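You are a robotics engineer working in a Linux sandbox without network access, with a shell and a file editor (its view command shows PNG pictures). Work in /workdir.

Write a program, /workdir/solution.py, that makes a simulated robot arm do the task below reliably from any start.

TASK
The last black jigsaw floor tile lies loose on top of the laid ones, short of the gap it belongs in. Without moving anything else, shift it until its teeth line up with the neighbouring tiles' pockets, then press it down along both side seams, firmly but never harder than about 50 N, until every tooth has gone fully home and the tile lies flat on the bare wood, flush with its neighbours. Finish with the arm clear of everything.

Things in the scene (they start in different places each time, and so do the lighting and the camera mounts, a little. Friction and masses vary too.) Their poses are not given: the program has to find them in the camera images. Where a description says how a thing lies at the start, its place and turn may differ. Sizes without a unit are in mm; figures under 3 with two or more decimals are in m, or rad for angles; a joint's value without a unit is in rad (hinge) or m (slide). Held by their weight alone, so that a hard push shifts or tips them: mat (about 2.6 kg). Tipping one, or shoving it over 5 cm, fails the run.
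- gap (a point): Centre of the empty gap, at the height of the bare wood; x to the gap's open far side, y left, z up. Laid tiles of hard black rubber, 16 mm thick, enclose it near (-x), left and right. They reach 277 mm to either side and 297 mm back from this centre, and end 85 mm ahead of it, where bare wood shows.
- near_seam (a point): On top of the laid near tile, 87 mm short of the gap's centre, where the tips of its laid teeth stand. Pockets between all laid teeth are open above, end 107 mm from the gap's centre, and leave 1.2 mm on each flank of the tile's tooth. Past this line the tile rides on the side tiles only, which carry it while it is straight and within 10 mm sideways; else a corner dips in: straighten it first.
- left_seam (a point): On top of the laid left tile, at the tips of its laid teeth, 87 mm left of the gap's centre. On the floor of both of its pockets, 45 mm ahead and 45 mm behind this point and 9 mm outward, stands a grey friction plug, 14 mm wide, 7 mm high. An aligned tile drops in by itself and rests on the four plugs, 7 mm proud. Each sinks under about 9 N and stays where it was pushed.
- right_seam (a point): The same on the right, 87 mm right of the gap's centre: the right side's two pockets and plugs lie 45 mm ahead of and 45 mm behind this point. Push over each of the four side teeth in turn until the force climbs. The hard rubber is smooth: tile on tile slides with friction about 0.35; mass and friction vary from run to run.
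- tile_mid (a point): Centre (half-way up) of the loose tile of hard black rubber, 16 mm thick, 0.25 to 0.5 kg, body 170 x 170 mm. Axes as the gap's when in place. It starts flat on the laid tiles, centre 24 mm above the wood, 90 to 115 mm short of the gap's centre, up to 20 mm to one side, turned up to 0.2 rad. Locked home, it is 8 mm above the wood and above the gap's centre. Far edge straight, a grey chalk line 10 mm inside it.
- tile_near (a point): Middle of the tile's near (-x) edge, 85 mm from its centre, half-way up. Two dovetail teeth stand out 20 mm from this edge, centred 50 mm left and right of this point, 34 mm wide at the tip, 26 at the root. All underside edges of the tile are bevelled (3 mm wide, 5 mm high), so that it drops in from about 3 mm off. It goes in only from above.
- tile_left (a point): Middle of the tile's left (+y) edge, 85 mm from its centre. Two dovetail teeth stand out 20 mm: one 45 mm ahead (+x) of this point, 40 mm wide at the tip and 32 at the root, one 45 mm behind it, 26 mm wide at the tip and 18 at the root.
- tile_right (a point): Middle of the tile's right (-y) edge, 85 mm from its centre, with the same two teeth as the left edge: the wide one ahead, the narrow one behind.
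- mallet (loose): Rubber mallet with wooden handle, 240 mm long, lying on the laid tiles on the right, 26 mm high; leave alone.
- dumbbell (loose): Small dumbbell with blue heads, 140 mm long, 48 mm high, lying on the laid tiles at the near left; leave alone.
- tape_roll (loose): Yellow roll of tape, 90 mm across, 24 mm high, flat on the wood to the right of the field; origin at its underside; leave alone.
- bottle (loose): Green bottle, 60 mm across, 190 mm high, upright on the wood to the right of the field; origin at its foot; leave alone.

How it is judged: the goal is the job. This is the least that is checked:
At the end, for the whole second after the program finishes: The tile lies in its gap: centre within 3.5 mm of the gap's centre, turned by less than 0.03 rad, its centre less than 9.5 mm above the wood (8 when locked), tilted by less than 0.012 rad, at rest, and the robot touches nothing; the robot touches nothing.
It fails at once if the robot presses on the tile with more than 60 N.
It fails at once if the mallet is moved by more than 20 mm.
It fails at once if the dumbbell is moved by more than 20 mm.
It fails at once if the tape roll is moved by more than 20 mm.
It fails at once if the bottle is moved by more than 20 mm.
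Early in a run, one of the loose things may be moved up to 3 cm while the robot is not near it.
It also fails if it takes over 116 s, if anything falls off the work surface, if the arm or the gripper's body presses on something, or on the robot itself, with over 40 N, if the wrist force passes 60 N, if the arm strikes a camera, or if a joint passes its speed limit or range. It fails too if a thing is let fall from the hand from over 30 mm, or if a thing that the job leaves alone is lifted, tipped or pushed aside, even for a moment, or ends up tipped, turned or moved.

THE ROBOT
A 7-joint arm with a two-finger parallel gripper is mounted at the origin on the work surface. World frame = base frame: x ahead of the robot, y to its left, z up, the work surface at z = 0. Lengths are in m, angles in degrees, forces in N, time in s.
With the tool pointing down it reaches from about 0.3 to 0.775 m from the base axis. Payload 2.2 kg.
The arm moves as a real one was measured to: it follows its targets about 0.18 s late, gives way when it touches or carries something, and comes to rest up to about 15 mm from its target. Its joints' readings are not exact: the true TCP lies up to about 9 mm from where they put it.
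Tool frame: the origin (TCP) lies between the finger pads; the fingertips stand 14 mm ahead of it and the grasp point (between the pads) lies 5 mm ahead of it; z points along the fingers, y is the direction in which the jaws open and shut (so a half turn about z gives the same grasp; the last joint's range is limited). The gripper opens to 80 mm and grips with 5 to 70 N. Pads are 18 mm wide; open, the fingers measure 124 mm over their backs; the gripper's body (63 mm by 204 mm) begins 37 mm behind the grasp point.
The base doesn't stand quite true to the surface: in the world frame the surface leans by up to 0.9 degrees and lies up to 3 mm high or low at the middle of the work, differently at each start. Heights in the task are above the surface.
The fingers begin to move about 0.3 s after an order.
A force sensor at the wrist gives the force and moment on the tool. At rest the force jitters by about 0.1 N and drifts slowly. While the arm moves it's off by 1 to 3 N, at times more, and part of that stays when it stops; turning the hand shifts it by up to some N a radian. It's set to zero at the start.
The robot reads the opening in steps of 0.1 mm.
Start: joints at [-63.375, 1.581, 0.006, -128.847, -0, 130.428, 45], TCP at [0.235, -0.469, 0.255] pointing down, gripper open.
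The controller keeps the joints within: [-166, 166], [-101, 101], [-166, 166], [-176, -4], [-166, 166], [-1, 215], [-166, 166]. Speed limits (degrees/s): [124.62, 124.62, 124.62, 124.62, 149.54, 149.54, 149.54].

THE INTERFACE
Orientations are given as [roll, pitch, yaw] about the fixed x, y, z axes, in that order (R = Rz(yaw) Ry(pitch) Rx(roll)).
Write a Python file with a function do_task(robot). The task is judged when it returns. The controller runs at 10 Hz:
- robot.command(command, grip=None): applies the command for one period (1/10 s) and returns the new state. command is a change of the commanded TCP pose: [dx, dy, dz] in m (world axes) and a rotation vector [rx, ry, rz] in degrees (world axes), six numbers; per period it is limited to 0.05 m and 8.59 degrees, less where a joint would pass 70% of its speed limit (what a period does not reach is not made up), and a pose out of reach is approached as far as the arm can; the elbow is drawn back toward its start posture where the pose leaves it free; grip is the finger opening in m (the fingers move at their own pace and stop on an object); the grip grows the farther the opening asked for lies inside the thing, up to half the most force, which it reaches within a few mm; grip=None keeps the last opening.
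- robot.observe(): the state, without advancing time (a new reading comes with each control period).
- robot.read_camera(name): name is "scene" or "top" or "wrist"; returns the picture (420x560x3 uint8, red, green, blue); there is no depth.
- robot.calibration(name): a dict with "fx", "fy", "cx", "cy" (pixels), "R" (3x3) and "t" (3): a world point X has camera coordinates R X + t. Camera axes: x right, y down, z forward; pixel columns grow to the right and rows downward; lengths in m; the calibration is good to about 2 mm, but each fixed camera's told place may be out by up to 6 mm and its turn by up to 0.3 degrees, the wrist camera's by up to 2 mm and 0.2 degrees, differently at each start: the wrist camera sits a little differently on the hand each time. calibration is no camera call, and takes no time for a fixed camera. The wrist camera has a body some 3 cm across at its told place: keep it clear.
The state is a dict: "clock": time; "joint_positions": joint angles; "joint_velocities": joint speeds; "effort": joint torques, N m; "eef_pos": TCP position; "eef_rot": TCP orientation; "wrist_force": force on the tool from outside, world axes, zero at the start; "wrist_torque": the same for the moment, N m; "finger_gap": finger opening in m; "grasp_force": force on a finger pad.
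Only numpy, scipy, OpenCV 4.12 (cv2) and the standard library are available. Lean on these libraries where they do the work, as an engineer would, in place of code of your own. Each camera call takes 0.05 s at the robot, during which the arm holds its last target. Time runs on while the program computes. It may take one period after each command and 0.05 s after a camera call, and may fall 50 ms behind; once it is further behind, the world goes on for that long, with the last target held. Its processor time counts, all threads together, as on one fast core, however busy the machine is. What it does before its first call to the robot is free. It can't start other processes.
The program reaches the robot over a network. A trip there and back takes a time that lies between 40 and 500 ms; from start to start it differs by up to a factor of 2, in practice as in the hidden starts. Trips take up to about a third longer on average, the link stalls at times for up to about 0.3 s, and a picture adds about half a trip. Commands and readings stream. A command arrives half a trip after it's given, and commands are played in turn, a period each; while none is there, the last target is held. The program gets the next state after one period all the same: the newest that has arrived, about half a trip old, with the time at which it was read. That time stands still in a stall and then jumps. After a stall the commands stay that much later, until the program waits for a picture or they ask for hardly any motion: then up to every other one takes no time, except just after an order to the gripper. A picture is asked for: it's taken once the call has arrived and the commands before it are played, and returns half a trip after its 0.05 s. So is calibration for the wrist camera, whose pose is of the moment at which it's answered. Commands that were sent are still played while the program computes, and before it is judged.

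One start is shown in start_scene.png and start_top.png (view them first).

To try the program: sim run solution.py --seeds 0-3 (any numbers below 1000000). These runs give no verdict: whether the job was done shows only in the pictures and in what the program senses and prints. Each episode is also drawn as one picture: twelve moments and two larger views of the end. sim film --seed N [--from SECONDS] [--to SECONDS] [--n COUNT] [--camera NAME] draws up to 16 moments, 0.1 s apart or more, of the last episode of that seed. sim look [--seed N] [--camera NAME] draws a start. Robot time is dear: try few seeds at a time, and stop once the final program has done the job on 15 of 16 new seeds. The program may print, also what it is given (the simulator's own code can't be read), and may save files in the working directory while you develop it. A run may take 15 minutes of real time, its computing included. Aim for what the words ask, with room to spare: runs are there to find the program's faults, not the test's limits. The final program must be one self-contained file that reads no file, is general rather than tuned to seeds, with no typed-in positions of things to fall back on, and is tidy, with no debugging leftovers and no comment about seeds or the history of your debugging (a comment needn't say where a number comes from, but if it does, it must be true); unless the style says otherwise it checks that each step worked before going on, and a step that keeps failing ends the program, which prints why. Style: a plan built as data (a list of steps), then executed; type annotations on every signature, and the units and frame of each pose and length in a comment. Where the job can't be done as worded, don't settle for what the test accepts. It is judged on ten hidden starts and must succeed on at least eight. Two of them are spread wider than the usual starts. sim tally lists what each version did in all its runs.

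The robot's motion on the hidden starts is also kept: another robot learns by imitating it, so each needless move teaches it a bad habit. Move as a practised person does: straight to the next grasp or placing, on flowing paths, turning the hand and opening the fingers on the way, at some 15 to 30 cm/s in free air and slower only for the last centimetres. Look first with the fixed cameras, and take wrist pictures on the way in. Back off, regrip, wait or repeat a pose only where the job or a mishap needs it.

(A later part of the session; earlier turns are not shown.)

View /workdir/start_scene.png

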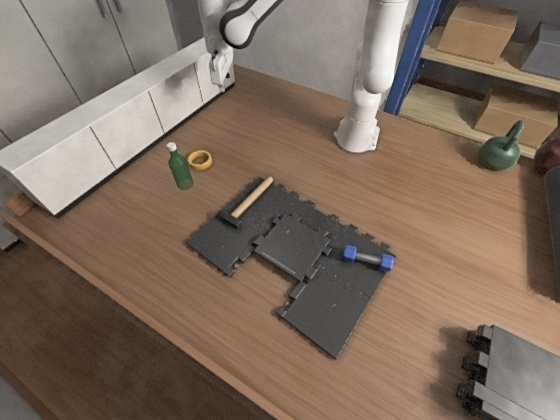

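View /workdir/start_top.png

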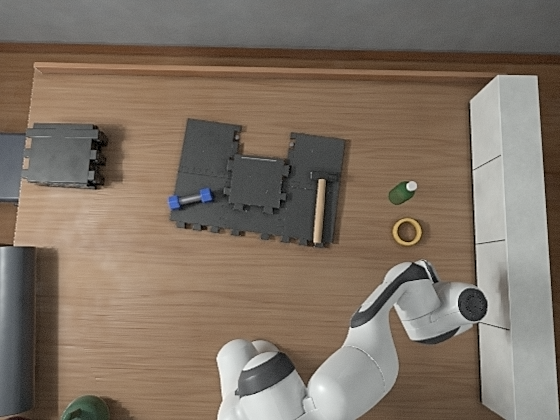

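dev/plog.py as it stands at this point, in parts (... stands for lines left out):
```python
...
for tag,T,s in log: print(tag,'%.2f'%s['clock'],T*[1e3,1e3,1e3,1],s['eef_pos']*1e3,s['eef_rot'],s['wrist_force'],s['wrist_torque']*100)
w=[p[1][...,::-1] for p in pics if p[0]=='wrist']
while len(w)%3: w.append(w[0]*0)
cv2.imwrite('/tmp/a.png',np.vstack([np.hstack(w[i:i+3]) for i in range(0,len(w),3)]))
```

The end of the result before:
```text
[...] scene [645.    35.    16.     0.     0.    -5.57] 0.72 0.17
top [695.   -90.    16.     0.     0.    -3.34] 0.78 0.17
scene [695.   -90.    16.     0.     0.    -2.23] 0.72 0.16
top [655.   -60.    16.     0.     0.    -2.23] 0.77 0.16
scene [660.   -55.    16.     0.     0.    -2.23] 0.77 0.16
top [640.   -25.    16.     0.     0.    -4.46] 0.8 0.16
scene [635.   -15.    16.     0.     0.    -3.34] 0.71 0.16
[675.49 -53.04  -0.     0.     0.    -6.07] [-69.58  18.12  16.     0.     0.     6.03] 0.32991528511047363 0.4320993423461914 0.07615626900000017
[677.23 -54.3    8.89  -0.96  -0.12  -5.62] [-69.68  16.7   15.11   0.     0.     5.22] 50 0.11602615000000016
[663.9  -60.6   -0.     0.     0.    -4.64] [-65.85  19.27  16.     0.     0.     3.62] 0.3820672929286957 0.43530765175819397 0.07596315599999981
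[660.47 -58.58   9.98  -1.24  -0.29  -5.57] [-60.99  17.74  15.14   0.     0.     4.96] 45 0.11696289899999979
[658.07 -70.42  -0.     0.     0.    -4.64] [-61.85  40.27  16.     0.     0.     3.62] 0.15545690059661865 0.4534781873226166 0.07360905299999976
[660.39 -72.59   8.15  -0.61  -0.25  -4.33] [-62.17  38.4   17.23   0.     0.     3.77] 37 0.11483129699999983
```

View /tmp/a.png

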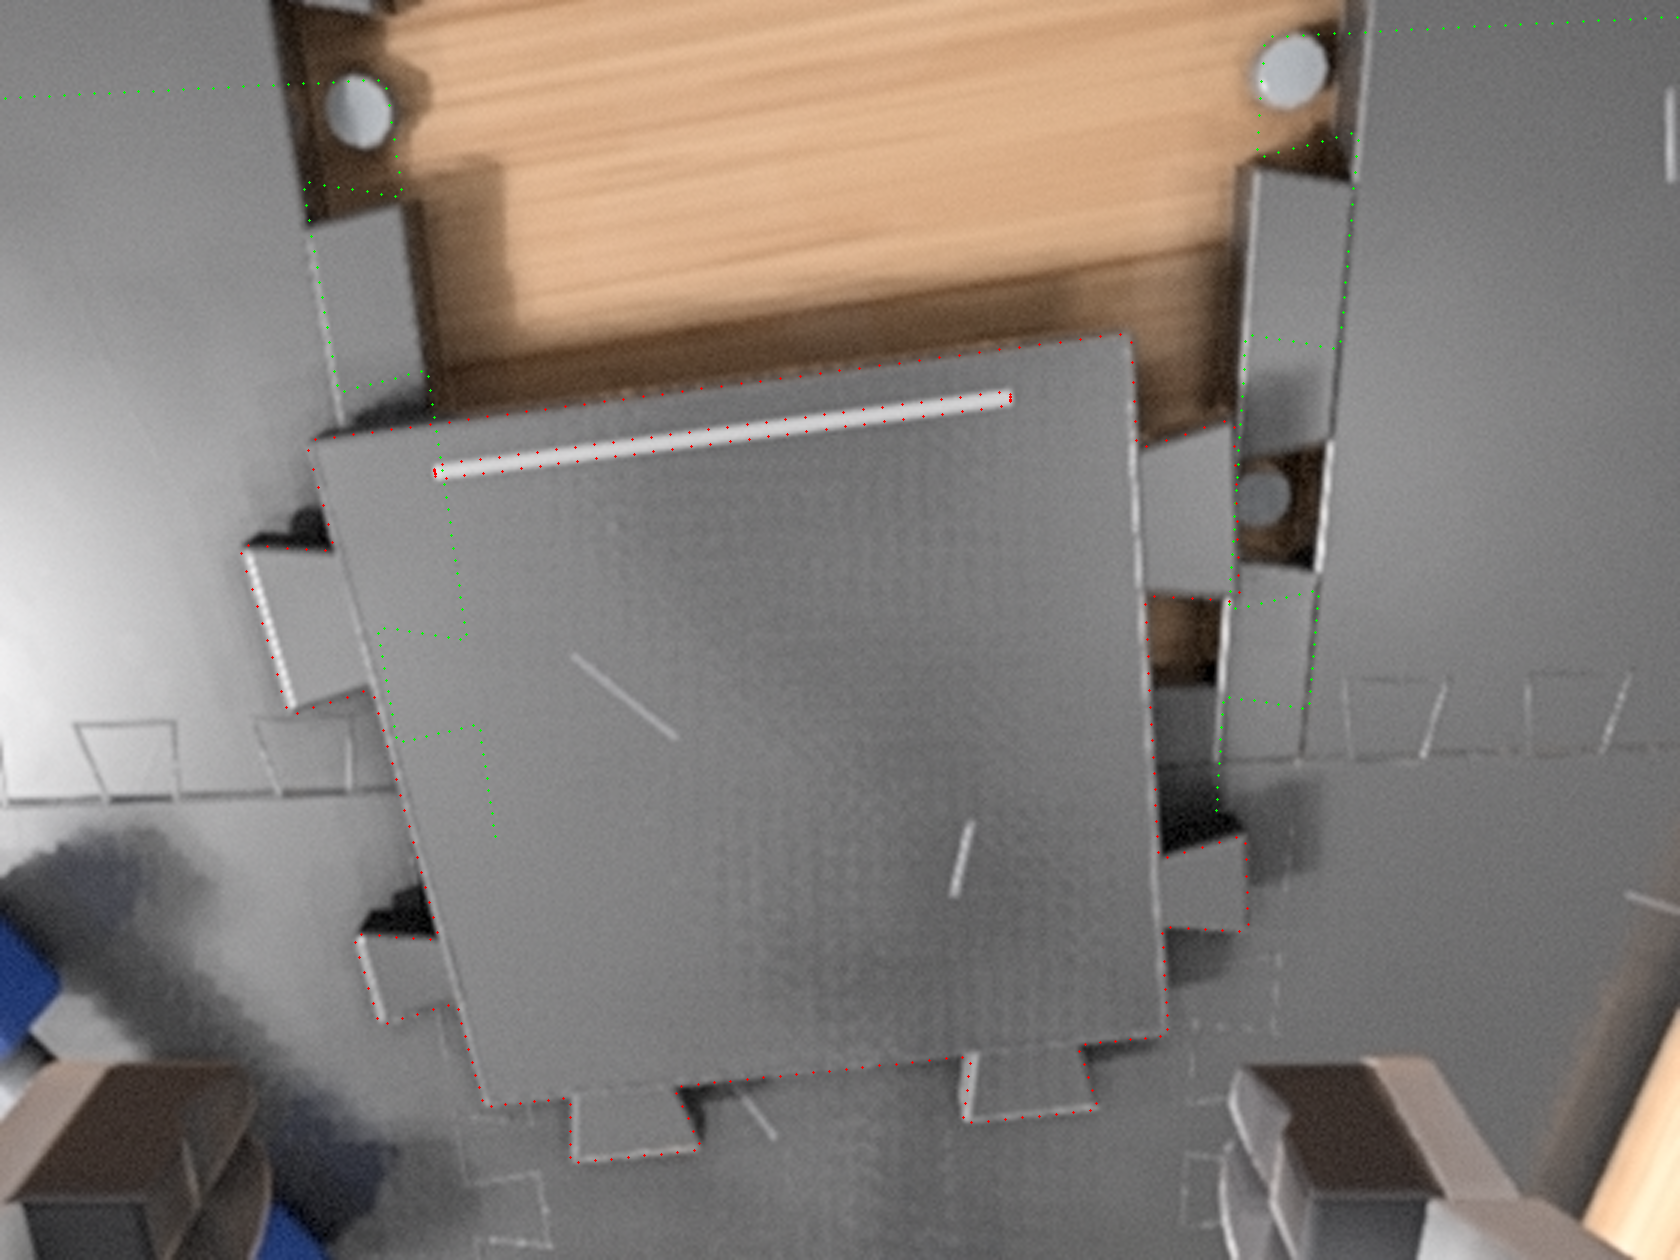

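```bash
cd /workdir; sed -i 's/^LOOK = (-0.065, 0.0, 0.20) /LOOK = (-0.060, 0.0, 0.20) /; s/np.radians(-15.0)/np.radians(-18.0)/' solution.py
cat > dev/tail.py <<'E'

# ---------------- dev logging
import pickle
_L={'log':[],'pics':[],'fits':[],'slip':[]};_tag=['']
_send=Arm.send;_tp=take_picture;_fs=fit_scene;_ct=chalk_turn
def _mm(T): return (coordinates(T)*[1e3,1e3,1e3,57.3,57.3,57.3]).round(1)
def _s(self,aim,load,grip=None):
    _send(self,aim,load,grip);j=_L['job']
    _L['log'].append((_tag[0],self.state['clock'],_mm(inverse(j.gap)@aim),load.copy(),_mm(inverse(j.gap)@self.tips()),j.held_tile()*[1e3,1e3,1e3,57.3],self.wrench(),self.imbalance(),self.state['finger_gap']))
Arm.send=_s
def take_picture(r,n):
    p=_tp(r,n);_L['pics'].append((n,_tag[0],p.rgb.astype('u1'),p.projection));return p
def fit_scene(p,g,t):
    r=_fs(p,g,t);_L['fits'].append((len(_L['pics'])-1,g,t,r));print(' fit',_mm(r[0]),_mm(r[1]),r[2],'moved',_mm(inverse(g)@r[0]));return r
def chalk_turn(p,t):
    r=_ct(p,t);_L['slip'].append((len(_L['pics'])-1,t,r));print(' slip',None if r is None else round(r*57.3,2));return r
def do_task(robot):
    np.set_printoptions(suppress=True,precision=1,linewidth=200)
    job=Job(robot);_L['job']=job
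    def wrap(s):
        def a(j):
            _tag[0]=s.name.replace(' ','_');n=len(_L['log'])
            try: s.action(j)
            finally: print('%-17s t=%.1f'%(s.name,j.arm.state['clock']),'hand',_mm(inverse(j.gap)@j.arm.tips()),'tile',j.held_tile()*[1e3,1e3,1e3,57.3],'F',j.arm.wrench()[:3])
        return Step(s.name,a,s.resume)
    try:
        execute([wrap(s) for s in PLAN],job)
        if FINAL_LOOK:
            _tag[0]='final';job.arm.glide(job.gap,[np.r_[-.03,0,.2,0,LOOK_PITCH,0]],.3,OPEN)
            for _ in range(3): job.arm.hold()
            fit_scene(take_picture(robot,'wrist'),job.gap,np.eye(4))
    finally:
        del _L['job'];key=int(_L['pics'][0][2].sum())%100000;print('key',key);pickle.dump(_L,open(f'/workdir/data/run_{key}.pkl','wb'))
E
cat > dev/go.sh <<'E'
cd /workdir; (cat solution.py; echo "FINAL_LOOK=${FL:-0}"; cat dev/tail.py $EXTRA) > dev/logged.py; sim run dev/logged.py --seeds $1
E
cat > dev/show.py <<'E'
import sys;sys.path.insert(0,'/workdir/dev')
from offline import *
np.set_printoptions(precision=1,floatmode='fixed')
L=pickle.load(open(f'data/run_{sys.argv[1]}.pkl','rb'))
for tag,t,aim,load,h,tl,w,imb,g in L['log']:
    if any(tag.startswith(a) for a in sys.argv[2:]): print(tag[:12],'%.1f'%t,aim[[0,1,2,3,5]],load[2].round(),h,tl[[0,1,3]],w[:3],'%.2f %.2f'%(imb,w[5]))
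o=[]
for i,(n,tag,im,P) in enumerate(L['pics']):
    if n!='wrist':continue
    p=S.Picture(im.astype('f4'),P);f=[f for f in L['fits'] if f[0]==i]
    o.append(draw(p,*f[0][3][:2]) if f else cv2.resize(im[...,::-1],None,fx=2,fy=2))
if len(o)%2:o.append(o[0]*0)
cv2.imwrite('/tmp/a.png',np.vstack([np.hstack(o[i:i+2]) for i in range(0,len(o),2)]))
E
FL=1 bash dev/go.sh 0; python3 dev/show.py 4495 land str sl press_near_l press_far_l
```

View /tmp/a.png

```text
seed 0: ran (31.81 s, 0.37 s of it while the program computed)
  peaks (forces smoothed over 0.04 s; joint_speed as a share of its limit): {'wrist_N': 35.7, 'joint_speed': 0.38}
  printed:
    find the gap      t=0.0 hand [-402.6 -469.6  241.7    0.    -0.1  -56.7] tile [-402.6 -469.6  241.7  -56.7] F [0. 0. 0.]
     fit [695.6 -56.7   9.9  -1.2  -0.6  -5.6] [-94.4  16.6  16.    0.    0.    5.2] 145 moved [-1.2 -1.5  9.9 -1.2 -0.6  0.4]
    look              t=3.2 hand [-91.9 -12.8 196.5   1.4 -15.9  -3.5] tile [-91.9 -12.8 196.5  -3.5] F [-0.7 -0.1  0. ]
    land              t=7.0 hand [-96.7  17.7  31.6  -0.5   0.3   4.2] tile [-93.7  16.7  15.6   5. ] F [-6.6 -0.1 19.3]
     slip 1.01
    straighten        t=9.1 hand [-94.9  -2.4  30.    1.    0.   -1.4] tile [-92.   -3.6  14.    0.5] F [ 0.5  5.1 12.7]
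    slide in          t=14.2 hand [ 2.7  1.7 24.4  0.5  0.5 -2.2] tile [ 5.6  0.5  8.4 -0.3] F [0.2 1.1 1.3]
    press near left   t=16.9 hand [-45.7  80.1  17.7   0.4   0.7   0.6] tile [-42.8  79.    1.7   2.5] F [-2.8  1.8 28.3]
    press far left    t=19.9 hand [37.1 79.5 16.6 -0.5  0.7 -0.2] tile [40.  78.3  0.6  1.7] F [-5.4  2.5 28.8]
    press far right   t=23.6 hand [ 37.  -78.9  12.4  -1.3   1.2  -1.1] tile [ 39.9 -80.1  -3.6   0.8] F [-5.   1.1 29.8]
    press near right  t=26.7 hand [-46.1 -75.7  11.6  -0.8   0.9  -1.1] tile [-43.2 -76.9  -4.4   0.8] F [-4.9  2.1 28. ]
    withdraw          t=28.4 hand [-36.2 -76.5  74.3  -0.9   0.2  -1.1] tile [-33.3 -77.8  58.3   0.8] F [-0.7  0.4  1.1]
    The tile is home.
     fit [692.3 -55.7   6.   -0.7  -0.6  -5.6] [ 1.1  0.9  2.7 -0.   0.   0.1] 78 moved [-3.4  0.8 -4.6  0.5  0.  -0.1]
    key 4495
seed 0 drawn, picture: /workdir/pics/film_10_0.png
1 run
land 4.3 [-64.9   3.7 187.6   1.2  -1.3] 0.0 [-73.0   4.1 192.5   1.3 -16.6  -1.7] [-73.0   4.1  -1.7] [-1.1 -0.2 -0.3] 0.07 0.01
land 4.4 [-67.2   5.0 178.3   1.1  -0.7] 0.0 [-73.0   4.1 192.5   1.3 -16.6  -1.7] [-73.0   4.1  -1.7] [-1.1 -0.3 -0.3] 0.09 0.01
land 4.5 [-70.6   6.8 164.5   0.9   0.2] 0.0 [-73.0   4.1 192.5   1.3 -16.6  -1.7] [-73.0   4.1  -1.7] [-1.0 -0.2 -0.3] 0.07 0.01
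land 4.6 [-74.5   9.0 147.4   0.7   1.3] 0.0 [-73.0   4.0 192.5   1.3 -16.6  -1.7] [-73.0   4.0  -1.7] [-1.0 -0.2 -0.2] 0.08 0.01
land 4.7 [-78.6  11.2 128.2   0.5   2.3] 0.0 [-73.6   4.4 190.0   1.2 -16.4  -1.7] [-73.6   4.4  -1.7] [-1.1 -0.6  0.6] 0.16 0.01
land 4.8 [-82.4  13.3 108.3   0.3   3.3] 0.0 [-75.2   5.3 185.2   1.2 -15.7  -1.6] [-75.2   5.3  -1.6] [-1.1 -0.6  0.3] 0.14 0.02
land 4.9 [-85.6  15.0  88.9   0.2   4.2] 0.0 [-79.6   7.3 173.1   1.0 -13.8  -1.2] [-79.6   7.3  -1.2] [-0.5 -0.6  0.6] 0.12 0.01
land 5.0 [-87.8  16.2  71.3   0.1   4.7] 0.0 [-84.3   9.5 158.5   0.8 -11.4  -0.5] [-84.3   9.5  -0.5] [-0.5 -0.8  0.5] 0.18 0.01
land 5.1 [-89.0  16.9  57.1   0.0   5.1] 0.0 [-88.4  11.7 142.6   0.7  -9.0   0.3] [-88.4  11.7   0.3] [-1.9 -0.2 -0.5] 0.08 0.02
land 5.2 [-89.4  17.1  47.5   0.0   5.2] 0.0 [-92.6  14.3 122.2   0.6  -6.3   1.3] [-92.6  14.3   1.3] [-0.8 -1.1 -0.3] 0.27 0.01
land 5.3 [-89.4  17.1  44.0   0.0   5.2] 0.0 [-94.7  15.8 109.7   0.6  -4.8   1.8] [-94.7  15.8   1.8] [-1.2 -0.9 -0.6] 0.23 0.01
land 5.4 [-89.4  17.1  41.0   0.0   5.2] 0.0 [-97.0  18.0  88.5   0.7  -2.7   2.5] [-97.0  18.0   2.5] [-0.3  1.1 -0.3] -0.25 -0.00
land 5.5 [-89.4  17.1  38.0   0.0   5.2] 0.0 [-98.3  19.2  71.9   0.7  -1.4   3.0] [-98.3  19.2   3.0] [-0.1  0.1  0.7] -0.03 -0.01
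land 5.6 [-89.4  17.1  35.0   0.0   5.2] 0.0 [-99.3  19.7  58.8   0.6  -0.5   3.2] [-99.3  19.7   3.2] [0.1 1.0 0.3] -0.21 0.01
land 5.7 [-89.4  17.1  32.0   0.0   5.2] 0.0 [-99.6  19.7  49.8   0.5   0.1   3.4] [-99.6  19.7   3.4] [0.3 0.1 0.3] -0.02 -0.00
land 5.8 [-89.4  17.1  29.0   0.0   5.2] 0.0 [-99.1  19.3  45.1   0.3   0.4   3.5] [-99.1  19.3   3.5] [0.2 0.7 0.4] -0.15 0.00
land 5.9 [-89.4  17.1  26.0   0.0   5.2] 0.0 [-98.7  19.0  43.7   0.2   0.5   3.6] [-98.7  19.0   3.6] [0.2 0.5 0.6] -0.10 -0.01
land 6.0 [-89.4  17.1  23.0   0.0   5.2] 0.0 [-98.1  18.5  41.6  -0.0   0.5   3.7] [-98.1  18.5   3.7] [0.4 0.9 0.8] -0.18 0.00
land 6.1 [-89.4  17.1  20.0   0.0   5.2] 0.0 [-97.9  18.1  39.3  -0.2   0.5   3.8] [-97.9  18.1   3.8] [0.1 0.8 0.8] -0.16 -0.00
land 6.2 [-89.4  17.1  17.0   0.0   5.2] 0.0 [-97.9  17.9  36.9  -0.3   0.5   3.9] [-97.9  17.9   3.9] [0.1 0.6 0.9] -0.12 -0.00
land 6.3 [-89.4  17.1  14.0   0.0   5.2] 0.0 [-98.0  17.7  34.4  -0.4   0.5   4.0] [-98.0  17.7   4.0] [-0.3  0.6  0.6] -0.11 0.00
land 6.4 [-89.4  17.1  11.0   0.0   5.2] 0.0 [-97.5  17.6  32.7  -0.5   0.4   4.2] [-97.5  17.6   4.2] [-0.9  0.8  4.0] 0.09 0.07
land 6.5 [-89.4  17.1   8.0   0.0   5.2] 0.0 [-97.4  17.6  32.7  -0.6   0.4   4.3] [-97.4  17.6   4.3] [-3.1  0.7  7.9] 0.28 0.13
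land 6.6 [-97.4  17.6  32.0   0.1   4.3] 13.0 [-97.2  17.6  31.9  -0.6   0.4   4.4] [-94.2  16.7   5.3] [-3.7  0.6 10.5] 0.41 0.16
land 6.7 [-97.4  17.6  32.0   0.2   4.3] 13.0 [-96.9  17.6  31.9  -0.6   0.3   4.5] [-93.9  16.7   5.3] [-3.5  0.8 10.5] 0.41 0.17
land 6.8 [-97.4  17.6  32.0   0.3   4.3] 14.0 [-96.6  17.6  31.9  -0.6   0.3   4.5] [-93.6  16.7   5.4] [-4.1  0.6 11.9] 0.53 0.18
land 6.9 [-97.4  17.6  32.0   0.4   4.3] 15.0 [-96.4  17.6  31.8  -0.6   0.2   4.5] [-93.5  16.7   5.3] [-5.1  0.6 14.2] 0.59 0.21
land 7.0 [-97.4  17.6  32.0   0.5   4.3] 15.0 [-96.7  17.7  31.6  -0.5   0.3   4.2] [-93.7  16.7   5.0] [-6.6 -0.1 19.3] 0.90 0.29
straighten 7.1 [-97.3  17.2  32.0   0.7   4.1] 15.0 [-96.9  17.6  31.5  -0.4   0.3   4.0] [-93.9  16.7   4.8] [-6.5  0.2 19.5] 0.87 0.29
straighten 7.2 [-97.1  16.2  32.0   0.9   3.4] 15.0 [-97.0  17.7  31.4  -0.3   0.3   3.9] [-94.0  16.7   4.7] [-6.1  0.1 19.5] 0.88 0.27
straighten 7.3 [-96.9  14.6  32.0   1.1   2.5] 15.0 [-97.1  17.6  31.3  -0.2   0.4   3.8] [-94.1  16.7   4.7] [-5.4  0.2 18.8] 0.84 0.25
straighten 7.4 [-96.6  12.7  32.0   1.3   1.5] 15.0 [-97.1  17.6  31.3  -0.1   0.4   3.7] [-94.2  16.7   4.6] [-4.6  0.3 17.9] 0.78 0.21
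straighten 7.5 [-96.3  10.6  32.0   1.5   0.9] 15.0 [-97.3  17.6  31.1   0.1   0.4   3.5] [-94.3  16.6   4.4] [-3.8  1.6 16.3] 0.68 0.20
straighten 7.6 [-95.9   8.3  32.0   1.6   0.2] 15.0 [-97.5  17.5  31.0   0.3   0.5   3.2] [-94.6  16.5   4.1] [-4.0  3.1 16.3] 0.67 0.23
straighten 7.7 [-95.6   6.2  32.0   1.8  -0.5] 15.0 [-97.8  17.3  30.8   0.5   0.5   2.8] [-94.8  16.3   3.7] [-3.5  4.7 15.3] 0.59 0.21
straighten 7.8 [-95.3   4.3  32.0   1.9  -1.1] 15.0 [-97.3  15.1  30.5   0.8   0.4   1.9] [-94.3  14.0   2.8] [-0.7  5.4 13.3] 0.42 0.09
straighten 7.9 [-95.1   2.7  32.0   2.0  -1.6] 15.0 [-96.7  12.6  30.4   0.9   0.3   1.3] [-93.8  11.5   2.2] [-0.1  5.5 13.4] -0.21 0.00
straighten 8.0 [-94.9   1.7  32.0   2.0  -2.0] 15.0 [-96.1   9.0  30.3   0.9   0.2   0.7] [-93.1   7.8   1.6] [-0.3  5.0 13.1] -0.28 -0.01
straighten 8.1 [-94.9   1.3  32.0   1.9  -2.1] 15.0 [-95.7   6.0  30.2   1.0   0.1   0.2] [-92.8   4.9   1.0] [ 0.5  5.2 13.0] -0.61 -0.02
straighten 8.2 [-94.9   1.3  32.0   1.8  -2.1] 15.0 [-95.4   3.3  30.1   1.0   0.1  -0.4] [-92.5   2.1   0.5] [ 0.1  5.2 13.0] -0.75 -0.02
straighten 8.3 [-94.9   1.3  32.0   1.6  -2.1] 15.0 [-95.2   1.4  30.1   1.1   0.1  -0.8] [-92.3   0.1   0.1] [ 0.3  4.9 13.2] -0.70 -0.01
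slide_in 9.2 [-93.4   3.0  32.0   1.4  -2.1] 15.0 [-94.9  -2.4  30.0   1.0   0.0  -1.4] [-92.0  -3.6   0.5] [ 0.6  5.0 12.7] -0.72 -0.03
slide_in 9.2 [-90.4   3.2  32.0   1.3  -2.2] 15.0 [-94.9  -2.4  30.0   1.0   0.0  -1.4] [-92.0  -3.6   0.5] [ 0.5  5.0 12.7] -0.71 -0.04
slide_in 9.3 [-85.9   3.5  32.0   1.1  -2.2] 15.0 [-94.9  -2.4  30.0   1.0   0.0  -1.4] [-92.0  -3.6   0.5] [ 0.6  4.9 12.7] -0.71 -0.03
slide_in 9.4 [-80.4   3.8  32.0   0.9  -2.2] 15.0 [-94.9  -2.3  30.0   1.0   0.0  -1.4] [-92.0  -3.6   0.5] [-0.1  4.0 12.7] -0.73 -0.05
slide_in 9.5 [-74.9   4.0  32.0   0.8  -2.3] 15.0 [-94.9  -2.2  30.0   1.0   0.0  -1.4] [-92.0  -3.5   0.5] [-1.0  2.3 12.7] -0.47 -0.19
slide_in 9.6 [-69.4   4.2  32.0   0.7  -2.3] 15.0 [-94.8  -2.2  30.0   0.9  -0.0  -1.4] [-91.9  -3.4   0.5] [-4.4  0.8 14.6] 0.17 0.04
slide_in 9.7 [-63.9   4.4  32.0   0.7  -2.4] 15.0 [-94.2  -2.1  30.1   0.8  -0.1  -1.4] [-91.3  -3.3   0.5] [-4.7  0.1 12.4] 0.48 0.19
slide_in 9.9 [-58.4   4.6  32.0   0.8  -2.4] 15.0 [-90.3  -1.5  30.2   0.8  -0.3  -1.3] [-87.4  -2.7   0.6] [-4.8 -0.1 12.3] 0.52 0.17
slide_in 10.0 [-52.9   4.6  32.0   0.9  -2.5] 15.0 [-85.1  -0.6  30.3   0.7  -0.6  -1.2] [-82.2  -1.8   0.7] [-4.7 -0.0 11.9] 0.48 0.17
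slide_in 10.0 [-47.4   4.3  32.0   1.1  -2.5] 15.0 [-80.9   0.1  30.3   0.6  -0.7  -1.2] [-78.0  -1.2   0.7] [-4.2  0.7 11.5] 0.32 0.17
slide_in 10.2 [-41.9   4.1  32.0   1.1  -2.6] 15.0 [-73.7   1.2  30.4   0.6  -0.7  -1.2] [-70.8  -0.1   0.7] [-4.2  0.6 11.5] 0.34 0.16
slide_in 10.3 [-36.4   3.7  32.0   1.2  -2.7] 15.0 [-68.0   1.8  30.3   0.7  -0.7  -1.2] [-65.1   0.6   0.7] [-4.6  0.4 11.5] 0.42 0.17
slide_in 10.4 [-31.0   3.4  32.0   1.3  -2.7] 15.0 [-62.4   2.2  30.3   0.7  -0.7  -1.4] [-59.5   1.0   0.5] [-4.2  0.1 11.7] 0.51 0.17
slide_in 10.4 [-26.5   3.2  32.0   1.4  -2.7] 15.0 [-58.7   2.3  30.2   0.8  -0.7  -1.5] [-55.8   1.1   0.4] [-4.0  0.8 11.8] 0.36 0.12
slide_in 10.6 [-22.7   3.1  32.0   1.5  -2.7] 15.0 [-51.5   2.4  30.2   0.8  -0.6  -1.6] [-48.6   1.1   0.3] [-4.0  1.0 11.7] -0.10 0.03
slide_in 10.6 [-19.6   3.0  32.0   1.5  -2.6] 15.0 [-48.3   2.3  30.2   0.8  -0.6  -1.6] [-45.4   1.0   0.3] [-3.9  0.7 11.6] -0.10 0.03
slide_in 10.8 [-16.9   2.9  32.0   1.5  -2.6] 15.0 [-41.1   2.0  30.2   0.8  -0.6  -1.7] [-38.2   0.7   0.2] [-4.1  0.8 11.9] -0.23 -0.00
slide_in 10.8 [-14.6   3.0  32.0   1.4  -2.6] 15.0 [-35.9   1.7  30.2   0.8  -0.6  -1.8] [-33.0   0.4   0.1] [-4.1  0.8 11.5] -0.33 0.01
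slide_in 10.9 [-12.8   3.1  32.0   1.3  -2.6] 15.0 [-32.4   1.5  30.1   0.8  -0.6  -1.8] [-29.5   0.2   0.1] [-3.8  0.8 11.5] -0.40 0.00
slide_in 11.0 [-11.2   3.2  32.0   1.2  -2.6] 15.0 [-27.7   1.2  30.1   0.8  -0.6  -1.9] [-24.8  -0.1   0.0] [-3.8  0.9 11.9] -0.42 -0.00
slide_in 11.2 [-9.8  3.3 32.0  1.1 -2.6] 15.0 [-24.0   1.0  30.1   0.8  -0.5  -1.9] [-21.2  -0.3  -0.0] [-4.3  1.1 11.7] -0.43 0.00
slide_in 11.2 [-8.7  3.4 32.0  1.0 -2.5] 15.0 [-21.2   0.8  30.1   0.8  -0.5  -1.9] [-18.4  -0.4  -0.0] [-4.1  1.1 12.0] -0.41 0.01
slide_in 11.3 [-7.8  3.5 32.0  0.9 -2.5] 15.0 [-19.4   0.8  30.1   0.8  -0.5  -1.9] [-16.6  -0.5  -0.0] [-4.5  0.8 11.9] -0.26 0.02
slide_in 11.5 [-7.0  3.5 32.0  0.9 -2.5] 15.0 [-16.8   0.9  30.1   0.8  -0.5  -1.9] [-13.9  -0.4  -0.1] [-4.0  0.6 11.9] -0.10 0.07
slide_in 11.6 [-6.2  3.5 32.0  0.9 -2.5] 15.0 [-15.1   1.0  30.1   0.7  -0.5  -2.0] [-12.2  -0.3  -0.1] [-4.4  0.6 12.2] -0.01 0.03
slide_in 11.6 [-5.4  3.5 32.0  0.9 -2.5] 15.0 [-14.2   1.0  30.1   0.7  -0.5  -2.0] [-11.3  -0.2  -0.1] [-4.3  0.6 12.3] 0.00 -0.01
slide_in 11.8 [-4.6  3.5 32.0  0.9 -2.5] 15.0 [-12.5   1.2  30.0   0.7  -0.5  -2.0] [-9.7 -0.1 -0.1] [-3.8  0.6 12.1] -0.13 -0.14
slide_in 11.8 [-3.8  3.5 32.0  0.8 -2.5] 15.0 [-11.4   1.2  30.0   0.6  -0.5  -1.9] [-8.5 -0.1 -0.0] [-4.0  0.7 12.2] -0.22 -0.17
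slide_in 11.9 [-3.0  3.5 32.0  0.8 -2.5] 15.0 [-10.5   1.2  30.0   0.5  -0.5  -1.9] [-7.6 -0.0 -0.0] [-3.5  0.9 12.0] -0.23 -0.16
slide_in 12.1 [-2.2  3.4 32.0  0.7 -2.5] 15.0 [-9.6  1.3 30.0  0.5 -0.5 -1.9] [-6.7 -0.0 -0.0] [-4.1  0.8 12.0] -0.21 0.02
slide_in 12.2 [-1.4  3.4 32.0  0.7 -2.5] 15.0 [-9.1  1.2 30.0  0.5 -0.4 -1.9] [-6.2 -0.0  0.0] [-4.0  0.7 12.1] -0.17 0.03
slide_in 12.3 [-0.6  3.4 32.0  0.6 -2.5] 15.0 [-8.3  1.2 29.9  0.4 -0.4 -1.9] [-5.4 -0.1  0.0] [-4.2  0.9 12.1] -0.23 0.04
slide_in 12.3 [ 0.2  3.5 32.0  0.6 -2.5] 15.0 [-7.6  1.1 29.9  0.4 -0.4 -1.9] [-4.7 -0.1  0.0] [-4.2  0.8 12.2] -0.20 0.04
slide_in 12.4 [ 1.0  3.5 32.0  0.5 -2.5] 15.0 [-7.0  1.1 29.9  0.4 -0.4 -1.9] [-4.1 -0.2  0.0] [-4.5  0.9 12.2] -0.22 0.06
slide_in 12.6 [ 1.8  3.5 32.0  0.5 -2.5] 15.0 [-6.7  1.0 29.9  0.3 -0.3 -1.9] [-3.8 -0.2  0.0] [-5.3  0.7 12.6] -0.05 0.13
slide_in 12.7 [ 2.6  3.6 32.0  0.5 -2.5] 15.0 [-6.6  1.0 29.9  0.3 -0.1 -1.9] [-3.7 -0.3  0.0] [-5.7  0.5 12.8] 0.06 0.20
slide_in 12.7 [ 3.4  3.6 32.0  0.5 -2.5] 15.0 [-6.5  1.0 29.9  0.3 -0.1 -1.9] [-3.6 -0.3  0.0] [-6.2  0.4 12.8] 0.15 0.25
slide_in 12.9 [ 4.2  3.6 32.0  0.5 -2.6] 15.0 [-6.4  1.0 29.9  0.2  0.1 -1.8] [-3.5 -0.3  0.1] [-6.7  0.3 12.9] 0.27 0.33
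slide_in 12.9 [ 5.0  3.6 32.0  0.6 -2.6] 15.0 [-6.3  1.0 29.9  0.2  0.1 -1.8] [-3.5 -0.3  0.1] [-7.1  0.2 13.1] 0.34 0.37
slide_in 13.1 [ 5.8  3.7 32.0  0.7 -2.6] 15.0 [-6.2  1.0 29.9  0.2  0.3 -1.8] [-3.3 -0.3  0.1] [-7.7  0.1 13.4] 0.42 0.44
slide_in 13.1 [ 6.6  3.7 32.0  0.8 -2.6] 15.0 [-6.1  1.0 29.9  0.2  0.4 -1.8] [-3.3 -0.3  0.1] [-8.0  0.0 13.6] 0.46 0.46
slide_in 13.3 [ 7.4  3.7 32.0  0.9 -2.6] 15.0 [-6.0  1.0 29.9  0.2  0.5 -1.8] [-3.1 -0.3  0.1] [-8.5  0.1 13.7] 0.45 0.50
slide_in 13.4 [ 8.2  3.7 32.0  1.0 -2.6] 15.0 [-5.8  1.0 29.9  0.2  0.6 -1.8] [-3.0 -0.3  0.1] [-9.1  0.2 13.9] 0.46 0.53
slide_in 13.4 [ 9.0  3.7 32.0  1.1 -2.6] 15.0 [-5.7  1.0 29.9  0.2  0.7 -1.8] [-2.8 -0.2  0.1] [-9.5  0.5 14.1] 0.45 0.55
slide_in 13.5 [ 9.8  3.8 32.0  1.2 -2.6] 15.0 [-5.5  1.1 29.9  0.2  0.8 -1.8] [-2.7 -0.2  0.1] [-9.7  0.6 14.0] 0.47 0.56
slide_in 13.6 [10.6  3.8 32.0  1.3 -2.6] 15.0 [-5.5  1.0 29.9  0.2  0.9 -1.8] [-2.6 -0.2  0.1] [-10.1   0.6  14.1] 0.45 0.60
slide_in 13.7 [11.4  3.8 32.0  1.4 -2.6] 15.0 [-5.1  1.1 29.9  0.2  1.0 -1.9] [-2.2 -0.2  0.0] [-9.9  0.6 13.8] 0.33 0.53
slide_in 13.8 [12.2  3.8 32.0  1.5 -2.6] 15.0 [-4.1  1.2 29.8  0.2  0.9 -1.9] [-1.3 -0.1 -0.0] [-9.0  0.8 13.3] 0.17 0.39
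slide_in 13.9 [13.0  3.7 32.0  1.5 -2.6] 15.0 [-2.0  1.3 29.8  0.3  0.7 -2.0] [ 0.9  0.0 -0.1] [-7.7  0.9 12.7] -0.13 0.16
slide_in 14.0 [13.8  3.7 32.0  1.5 -2.5] 15.0 [ 0.2  1.3 29.6  0.3  0.5 -2.0] [ 3.1  0.0 -0.1] [-4.0  1.0  9.7] -0.56 -0.10
slide_in 14.2 [14.6  3.7 32.0  1.3 -2.5] 15.0 [ 2.7  1.7 24.4  0.5  0.5 -2.2] [ 5.6  0.5 -0.3] [0.2 1.1 1.3] -0.24 -0.01
press_near_l 14.2 [12.8  3.4 30.8  1.2 -2.5] 13.0 [ 3.8  2.1 20.3  0.5  0.6 -2.3] [ 6.6  0.8 -0.4] [-5.5  1.9  7.0] -0.22 -0.22
press_near_l 14.3 [ 8.7  2.7 28.2  0.9 -2.4] 7.0 [ 4.5  2.1 20.3  0.6  0.5 -2.4] [ 7.4  0.8 -0.5] [-6.0  1.1  8.1] -0.46 -0.29
press_near_l 14.5 [ 4.6  2.0 25.6  0.6 -2.3] 2.0 [ 4.5  2.1 20.3  0.6  0.6 -2.4] [ 7.4  0.8 -0.5] [-6.0  1.2  8.1] -0.47 -0.30
press_near_l 14.5 [ 2.7  1.7 24.4  0.5 -2.2] 0.0 [ 4.6  2.1 20.3  0.6  0.6 -2.4] [ 7.4  0.8 -0.5] [-6.3  1.3  8.2] -0.48 -0.30
press_near_l 14.7 [ 2.6  2.0 27.5  0.4 -2.0] 0.0 [ 4.5  2.1 20.4  0.6  0.6 -2.4] [ 7.4  0.8 -0.5] [-5.4  1.2  7.0] -0.42 -0.27
press_near_l 14.8 [ 0.9  4.7 35.5  0.3 -1.5] 0.0 [ 4.6  2.1 20.4  0.6  0.6 -2.4] [ 7.4  0.8 -0.5] [-4.2  1.1  4.9] -0.33 -0.21
press_near_l 14.8 [-4.1 12.6 43.8  0.2 -1.0] 0.0 [ 4.6  2.1 20.5  0.6  0.6 -2.3] [ 7.5  0.8 -0.4] [-0.8  0.6  1.4] -0.15 -0.03
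press_near_l 15.0 [-11.7  24.7  49.4   0.1  -0.6] 0.0 [ 4.7  2.3 20.8  0.5  0.6 -2.3] [ 7.6  1.0 -0.4] [-0.1  0.6  0.5] -0.13 -0.01
press_near_l 15.0 [-20.5  38.8  51.6   0.1  -0.3] 0.0 [ 5.2  2.7 21.9  0.5  0.5 -2.3] [ 8.0  1.4 -0.4] [-0.3  0.5  0.2] -0.10 -0.00
press_near_l 15.2 [-29.3  52.9  50.7   0.0  -0.1] 0.0 [ 6.9  4.3 26.2  0.5  0.1 -2.1] [ 9.8  3.0 -0.2] [-0.2  0.4  0.0] -0.13 0.00
press_near_l 15.2 [-37.2  65.5  46.7   0.0  -0.0] 0.0 [ 7.3  8.0 32.0  0.5 -0.2 -1.8] [10.2  6.8  0.1] [0.7 0.2 0.3] -0.13 -0.01
press_near_l 15.3 [-42.7  74.3  39.6   0.0  -0.0] 0.0 [ 5.6 13.7 37.4  0.5 -0.3 -1.3] [ 8.5 12.4  0.6] [0.0 0.1 0.1] -0.07 -0.01
press_near_l 15.4 [-44.8  77.7  32.1   0.0  -0.0] 0.0 [-0.6 26.2 44.4  0.5 -0.1 -0.4] [ 2.3 25.0  1.5] [ 0.8 -0.0  0.8] -0.05 0.00
press_near_l 15.6 [-45.0  78.0  29.0   0.0  -0.0] 0.0 [-11.3  44.8  48.7   0.5   0.2   0.3] [-8.4 43.7  2.2] [ 0.4 -0.1  1.2] 0.03 0.01
press_near_l 15.7 [-45.0  78.0  24.7   0.0  -0.0] 0.0 [-20.6  60.1  47.9   0.5   0.4   0.6] [-17.6  59.0   2.5] [1.1 0.5 0.8] -0.10 0.00
press_near_l 15.8 [-45.0  78.0  20.3   0.0  -0.0] 0.0 [-28.6  72.0  43.9   0.5   0.4   0.7] [-25.7  70.8   2.6] [0.6 1.1 1.1] -0.18 -0.01
press_near_l 15.8 [-45.0  78.0  16.0   0.0  -0.0] 0.0 [-33.5  78.2  39.5   0.5   0.5   0.8] [-30.6  77.1   2.7] [0.5 1.5 0.5] -0.23 0.00
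press_near_l 16.0 [-45.0  78.0  16.0   0.0  -0.0] 4.0 [-41.1  83.3  31.8   0.5   0.6   0.8] [-38.1  82.2   2.7] [-0.0  1.4  0.2] -0.24 -0.00
press_near_l 16.1 [-45.0  78.0  16.0   0.0  -0.0] 8.0 [-43.0  82.4  29.3   0.5   0.6   0.7] [-40.1  81.3   2.6] [0.0 0.5 0.7] -0.09 0.00
press_near_l 16.2 [-45.0  78.0  16.0   0.0  -0.0] 12.0 [-43.8  80.6  27.0   0.4   0.6   0.6] [-40.9  79.5   2.5] [0.1 0.6 0.9] -0.14 0.01
press_near_l 16.2 [-45.0  78.0  16.0   0.0  -0.0] 16.0 [-44.2  79.9  24.2   0.4   0.6   0.6] [-41.2  78.7   2.5] [0.4 0.4 1.1] -0.07 -0.01
press_near_l 16.4 [-45.0  78.0  16.0   0.0  -0.0] 20.0 [-44.6  79.8  21.9   0.4   0.6   0.6] [-41.7  78.6   2.5] [-2.0  1.0  8.0] -0.07 -0.02
press_near_l 16.4 [-45.0  78.0  16.0   0.0  -0.0] 24.0 [-44.7  79.8  21.9   0.4   0.6   0.6] [-41.7  78.6   2.5] [-2.2  0.9  9.4] -0.06 -0.02
press_near_l 16.6 [-45.0  78.0  16.0   0.0  -0.0] 28.0 [-45.0  79.8  20.8   0.4   0.7   0.6] [-42.1  78.7   2.5] [-1.7  2.0 13.4] -0.15 -0.02
press_near_l 16.6 [-45.0  78.0  16.0   0.0  -0.0] 32.0 [-45.6  80.1  18.7   0.4   0.7   0.6] [-42.6  78.9   2.5] [-1.8  2.5 16.8] -0.27 -0.02
press_near_l 16.8 [-45.0  78.0  16.0   0.0  -0.0] 35.0 [-45.6  80.2  18.2   0.4   0.7   0.6] [-42.6  79.0   2.5] [-4.8  1.6 23.5] -0.31 -0.05
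press_near_l 16.8 [-45.0  78.0  16.0   0.0  -0.0] 35.0 [-45.6  80.2  18.1   0.4   0.7   0.6] [-42.7  79.0   2.5] [-5.1  1.6 25.9] -0.32 -0.05
press_near_l 16.9 [-45.0  78.0  16.0   0.0  -0.0] 35.0 [-45.7  80.1  17.7   0.4   0.7   0.6] [-42.8  79.0   2.5] [-2.8  1.8 28.3] -0.32 -0.03
press_far_le 17.1 [-45.1  78.2  16.1   0.0   0.0] 32.0 [-45.6  80.2  16.8   0.4   0.6   0.6] [-42.7  79.1   2.5] [-4.1  2.1 34.6] -0.39 -0.04
press_far_le 17.1 [-45.2  78.6  16.4   0.1   0.2] 26.0 [-45.7  80.2  16.7   0.4   0.6   0.6] [-42.7  79.1   2.5] [-4.2  1.9 36.0] -0.36 -0.04
press_far_le 17.2 [-45.4  79.1  16.9   0.2   0.3] 17.0 [-45.7  80.2  16.7   0.4   0.6   0.6] [-42.7  79.1   2.5] [-4.1  1.9 36.2] -0.37 -0.04
press_far_le 17.4 [-45.6  79.6  17.3   0.3   0.4] 9.0 [-45.7  80.2  16.7   0.4   0.6   0.6] [-42.7  79.1   2.5] [-4.1  2.0 36.1] -0.38 -0.04
press_far_le 17.4 [-45.7  80.0  17.6   0.3   0.5] 3.0 [-45.6  80.2  16.8   0.4   0.6   0.6] [-42.7  79.1   2.5] [-4.5  1.9 35.6] -0.37 -0.04
press_far_le 17.6 [-45.7  80.1  17.7   0.4   0.6] 0.0 [-45.5  80.3  17.1   0.4   0.6   0.6] [-42.5  79.1   2.5] [-2.6  1.7 26.7] -0.34 -0.04
press_far_le 17.7 [-45.5  80.1  21.0   0.3   0.5] 0.0 [-45.3  80.3  17.5   0.4   0.6   0.6] [-42.4  79.1   2.5] [-0.9  1.5 16.8] -0.28 -0.02
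press_far_le 17.8 [-43.0  80.1  29.5   0.3   0.4] 0.0 [-45.1  80.3  17.8   0.4   0.5   0.6] [-42.2  79.2   2.5] [-0.1  1.2  9.4] -0.21 -0.01
press_far_le 17.8 [-34.6  79.9  39.5   0.2   0.3] 0.0 [-45.0  80.3  18.1   0.4   0.5   0.6] [-42.1  79.2   2.5] [0.0 0.9 4.8] -0.16 -0.00
press_far_le 17.9 [-20.6  79.6  46.9   0.1   0.2] 0.0 [-44.9  80.3  18.2   0.4   0.5   0.6] [-42.0  79.2   2.5] [-0.2  0.9  2.4] -0.16 -0.01
press_far_le 18.1 [-3.6 79.1 50.6  0.1  0.1] 0.0 [-44.8  80.4  18.5   0.4   0.5   0.6] [-41.9  79.2   2.5] [-0.1  0.7  0.5] -0.14 -0.01
press_far_le 18.1 [13.8 78.7 50.5  0.0  0.0] 0.0 [-44.1  80.4  20.0   0.4   0.3   0.6] [-41.2  79.3   2.5] [-0.4  0.6 -0.0] -0.11 0.01
press_far_le 18.3 [29.3 78.4 46.9  0.0  0.0] 0.0 [-40.8  80.6  26.9   0.4   0.1   0.6] [-37.8  79.5   2.5] [-1.0  0.5 -0.3] -0.08 -0.00
press_far_le 18.4 [40.3 78.1 40.0  0.0  0.0] 0.0 [-34.0  80.7  35.9   0.4  -0.1   0.5] [-31.1  79.6   2.4] [-0.5  0.7  0.8] -0.12 -0.01
press_far_le 18.4 [44.6 78.0 32.3  0.0  0.0] 0.0 [-31.5  80.7  38.7   0.4  -0.1   0.5] [-28.6  79.5   2.4] [0.1 1.1 0.8] -0.22 -0.01
press_far_le 18.6 [45.0 78.0 29.0  0.0 -0.0] 0.0 [-9.0 79.4 58.5  0.1 -0.4  0.2] [-6.1 78.2  2.1] [-1.1  0.8  2.4] -0.11 0.00
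press_far_le 18.6 [45.0 78.0 24.7  0.0 -0.0] 0.0 [ 2.9 78.9 62.0 -0.0 -0.4  0.1] [ 5.8 77.8  2.0] [-0.2  1.2  1.6] -0.23 -0.00
press_far_le 18.7 [45.0 78.0 20.3  0.0 -0.0] 0.0 [14.1 78.8 60.5 -0.2 -0.3 -0.1] [17.0 77.6  1.8] [0.3 0.8 1.6] -0.16 0.01
press_far_le 18.8 [45.0 78.0 16.0  0.0 -0.0] 0.0 [24.6 78.9 52.7 -0.3 -0.3 -0.2] [27.5 77.7  1.7] [0.5 1.7 1.3] -0.37 0.00
press_far_le 18.9 [45.0 78.0 16.0  0.0 -0.0] 4.0 [30.5 79.0 42.7 -0.3 -0.2 -0.2] [33.4 77.8  1.7] [1.1 0.7 0.6] -0.17 0.00
press_far_le 19.1 [45.0 78.0 16.0  0.0 -0.0] 8.0 [34.5 79.3 30.3 -0.4 -0.1 -0.2] [37.5 78.2  1.7] [0.3 0.4 0.3] -0.07 -0.00
press_far_le 19.1 [45.0 78.0 16.0  0.0 -0.0] 12.0 [35.7 79.6 25.4 -0.4 -0.0 -0.2] [38.6 78.4  1.7] [0.0 0.4 0.5] -0.06 0.00
press_far_le 19.2 [45.0 78.0 16.0  0.0 -0.0] 16.0 [36.8 79.9 21.0 -0.4  0.0 -0.2] [39.7 78.7  1.7] [-0.2  0.8  0.9] -0.13 -0.00
press_far_le 19.4 [45.0 78.0 16.0  0.0 -0.0] 20.0 [37.6 79.5 19.5 -0.4  0.0 -0.2] [40.5 78.3  1.7] [-2.7  1.7  7.9] -0.08 -0.05
press_far_le 19.4 [45.0 78.0 16.0  0.0 -0.0] 24.0 [37.5 79.5 19.3 -0.5  0.1 -0.2] [40.4 78.3  1.7] [-2.5  1.6 10.2] -0.11 -0.06
press_far_le 19.6 [45.0 78.0 16.0  0.0 -0.0] 28.0 [37.4 79.5 18.4 -0.5  0.2 -0.2] [40.3 78.3  1.7] [-0.8  2.0 11.0] -0.17 -0.02
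press_far_le 19.6 [45.0 78.0 16.0  0.0 -0.0] 32.0 [37.3 79.6 17.1 -0.5  0.3 -0.2] [40.2 78.4  1.7] [-1.5  2.5 14.7] -0.25 -0.03
press_far_le 19.8 [45.0 78.0 16.0  0.0 -0.0] 35.0 [37.2 79.6 16.9 -0.5  0.5 -0.2] [40.2 78.4  1.7] [-4.0  2.4 21.6] -0.30 -0.06
press_far_le 19.9 [45.0 78.0 16.0  0.0 -0.0] 35.0 [37.2 79.5 16.7 -0.5  0.6 -0.2] [40.1 78.3  1.7] [-4.8  2.4 25.8] -0.29 -0.07
press_far_le 19.9 [45.0 78.0 16.0  0.0 -0.0] 35.0 [37.1 79.5 16.6 -0.5  0.7 -0.2] [40.0 78.3  1.7] [-5.4  2.5 28.8] -0.32 -0.08
```

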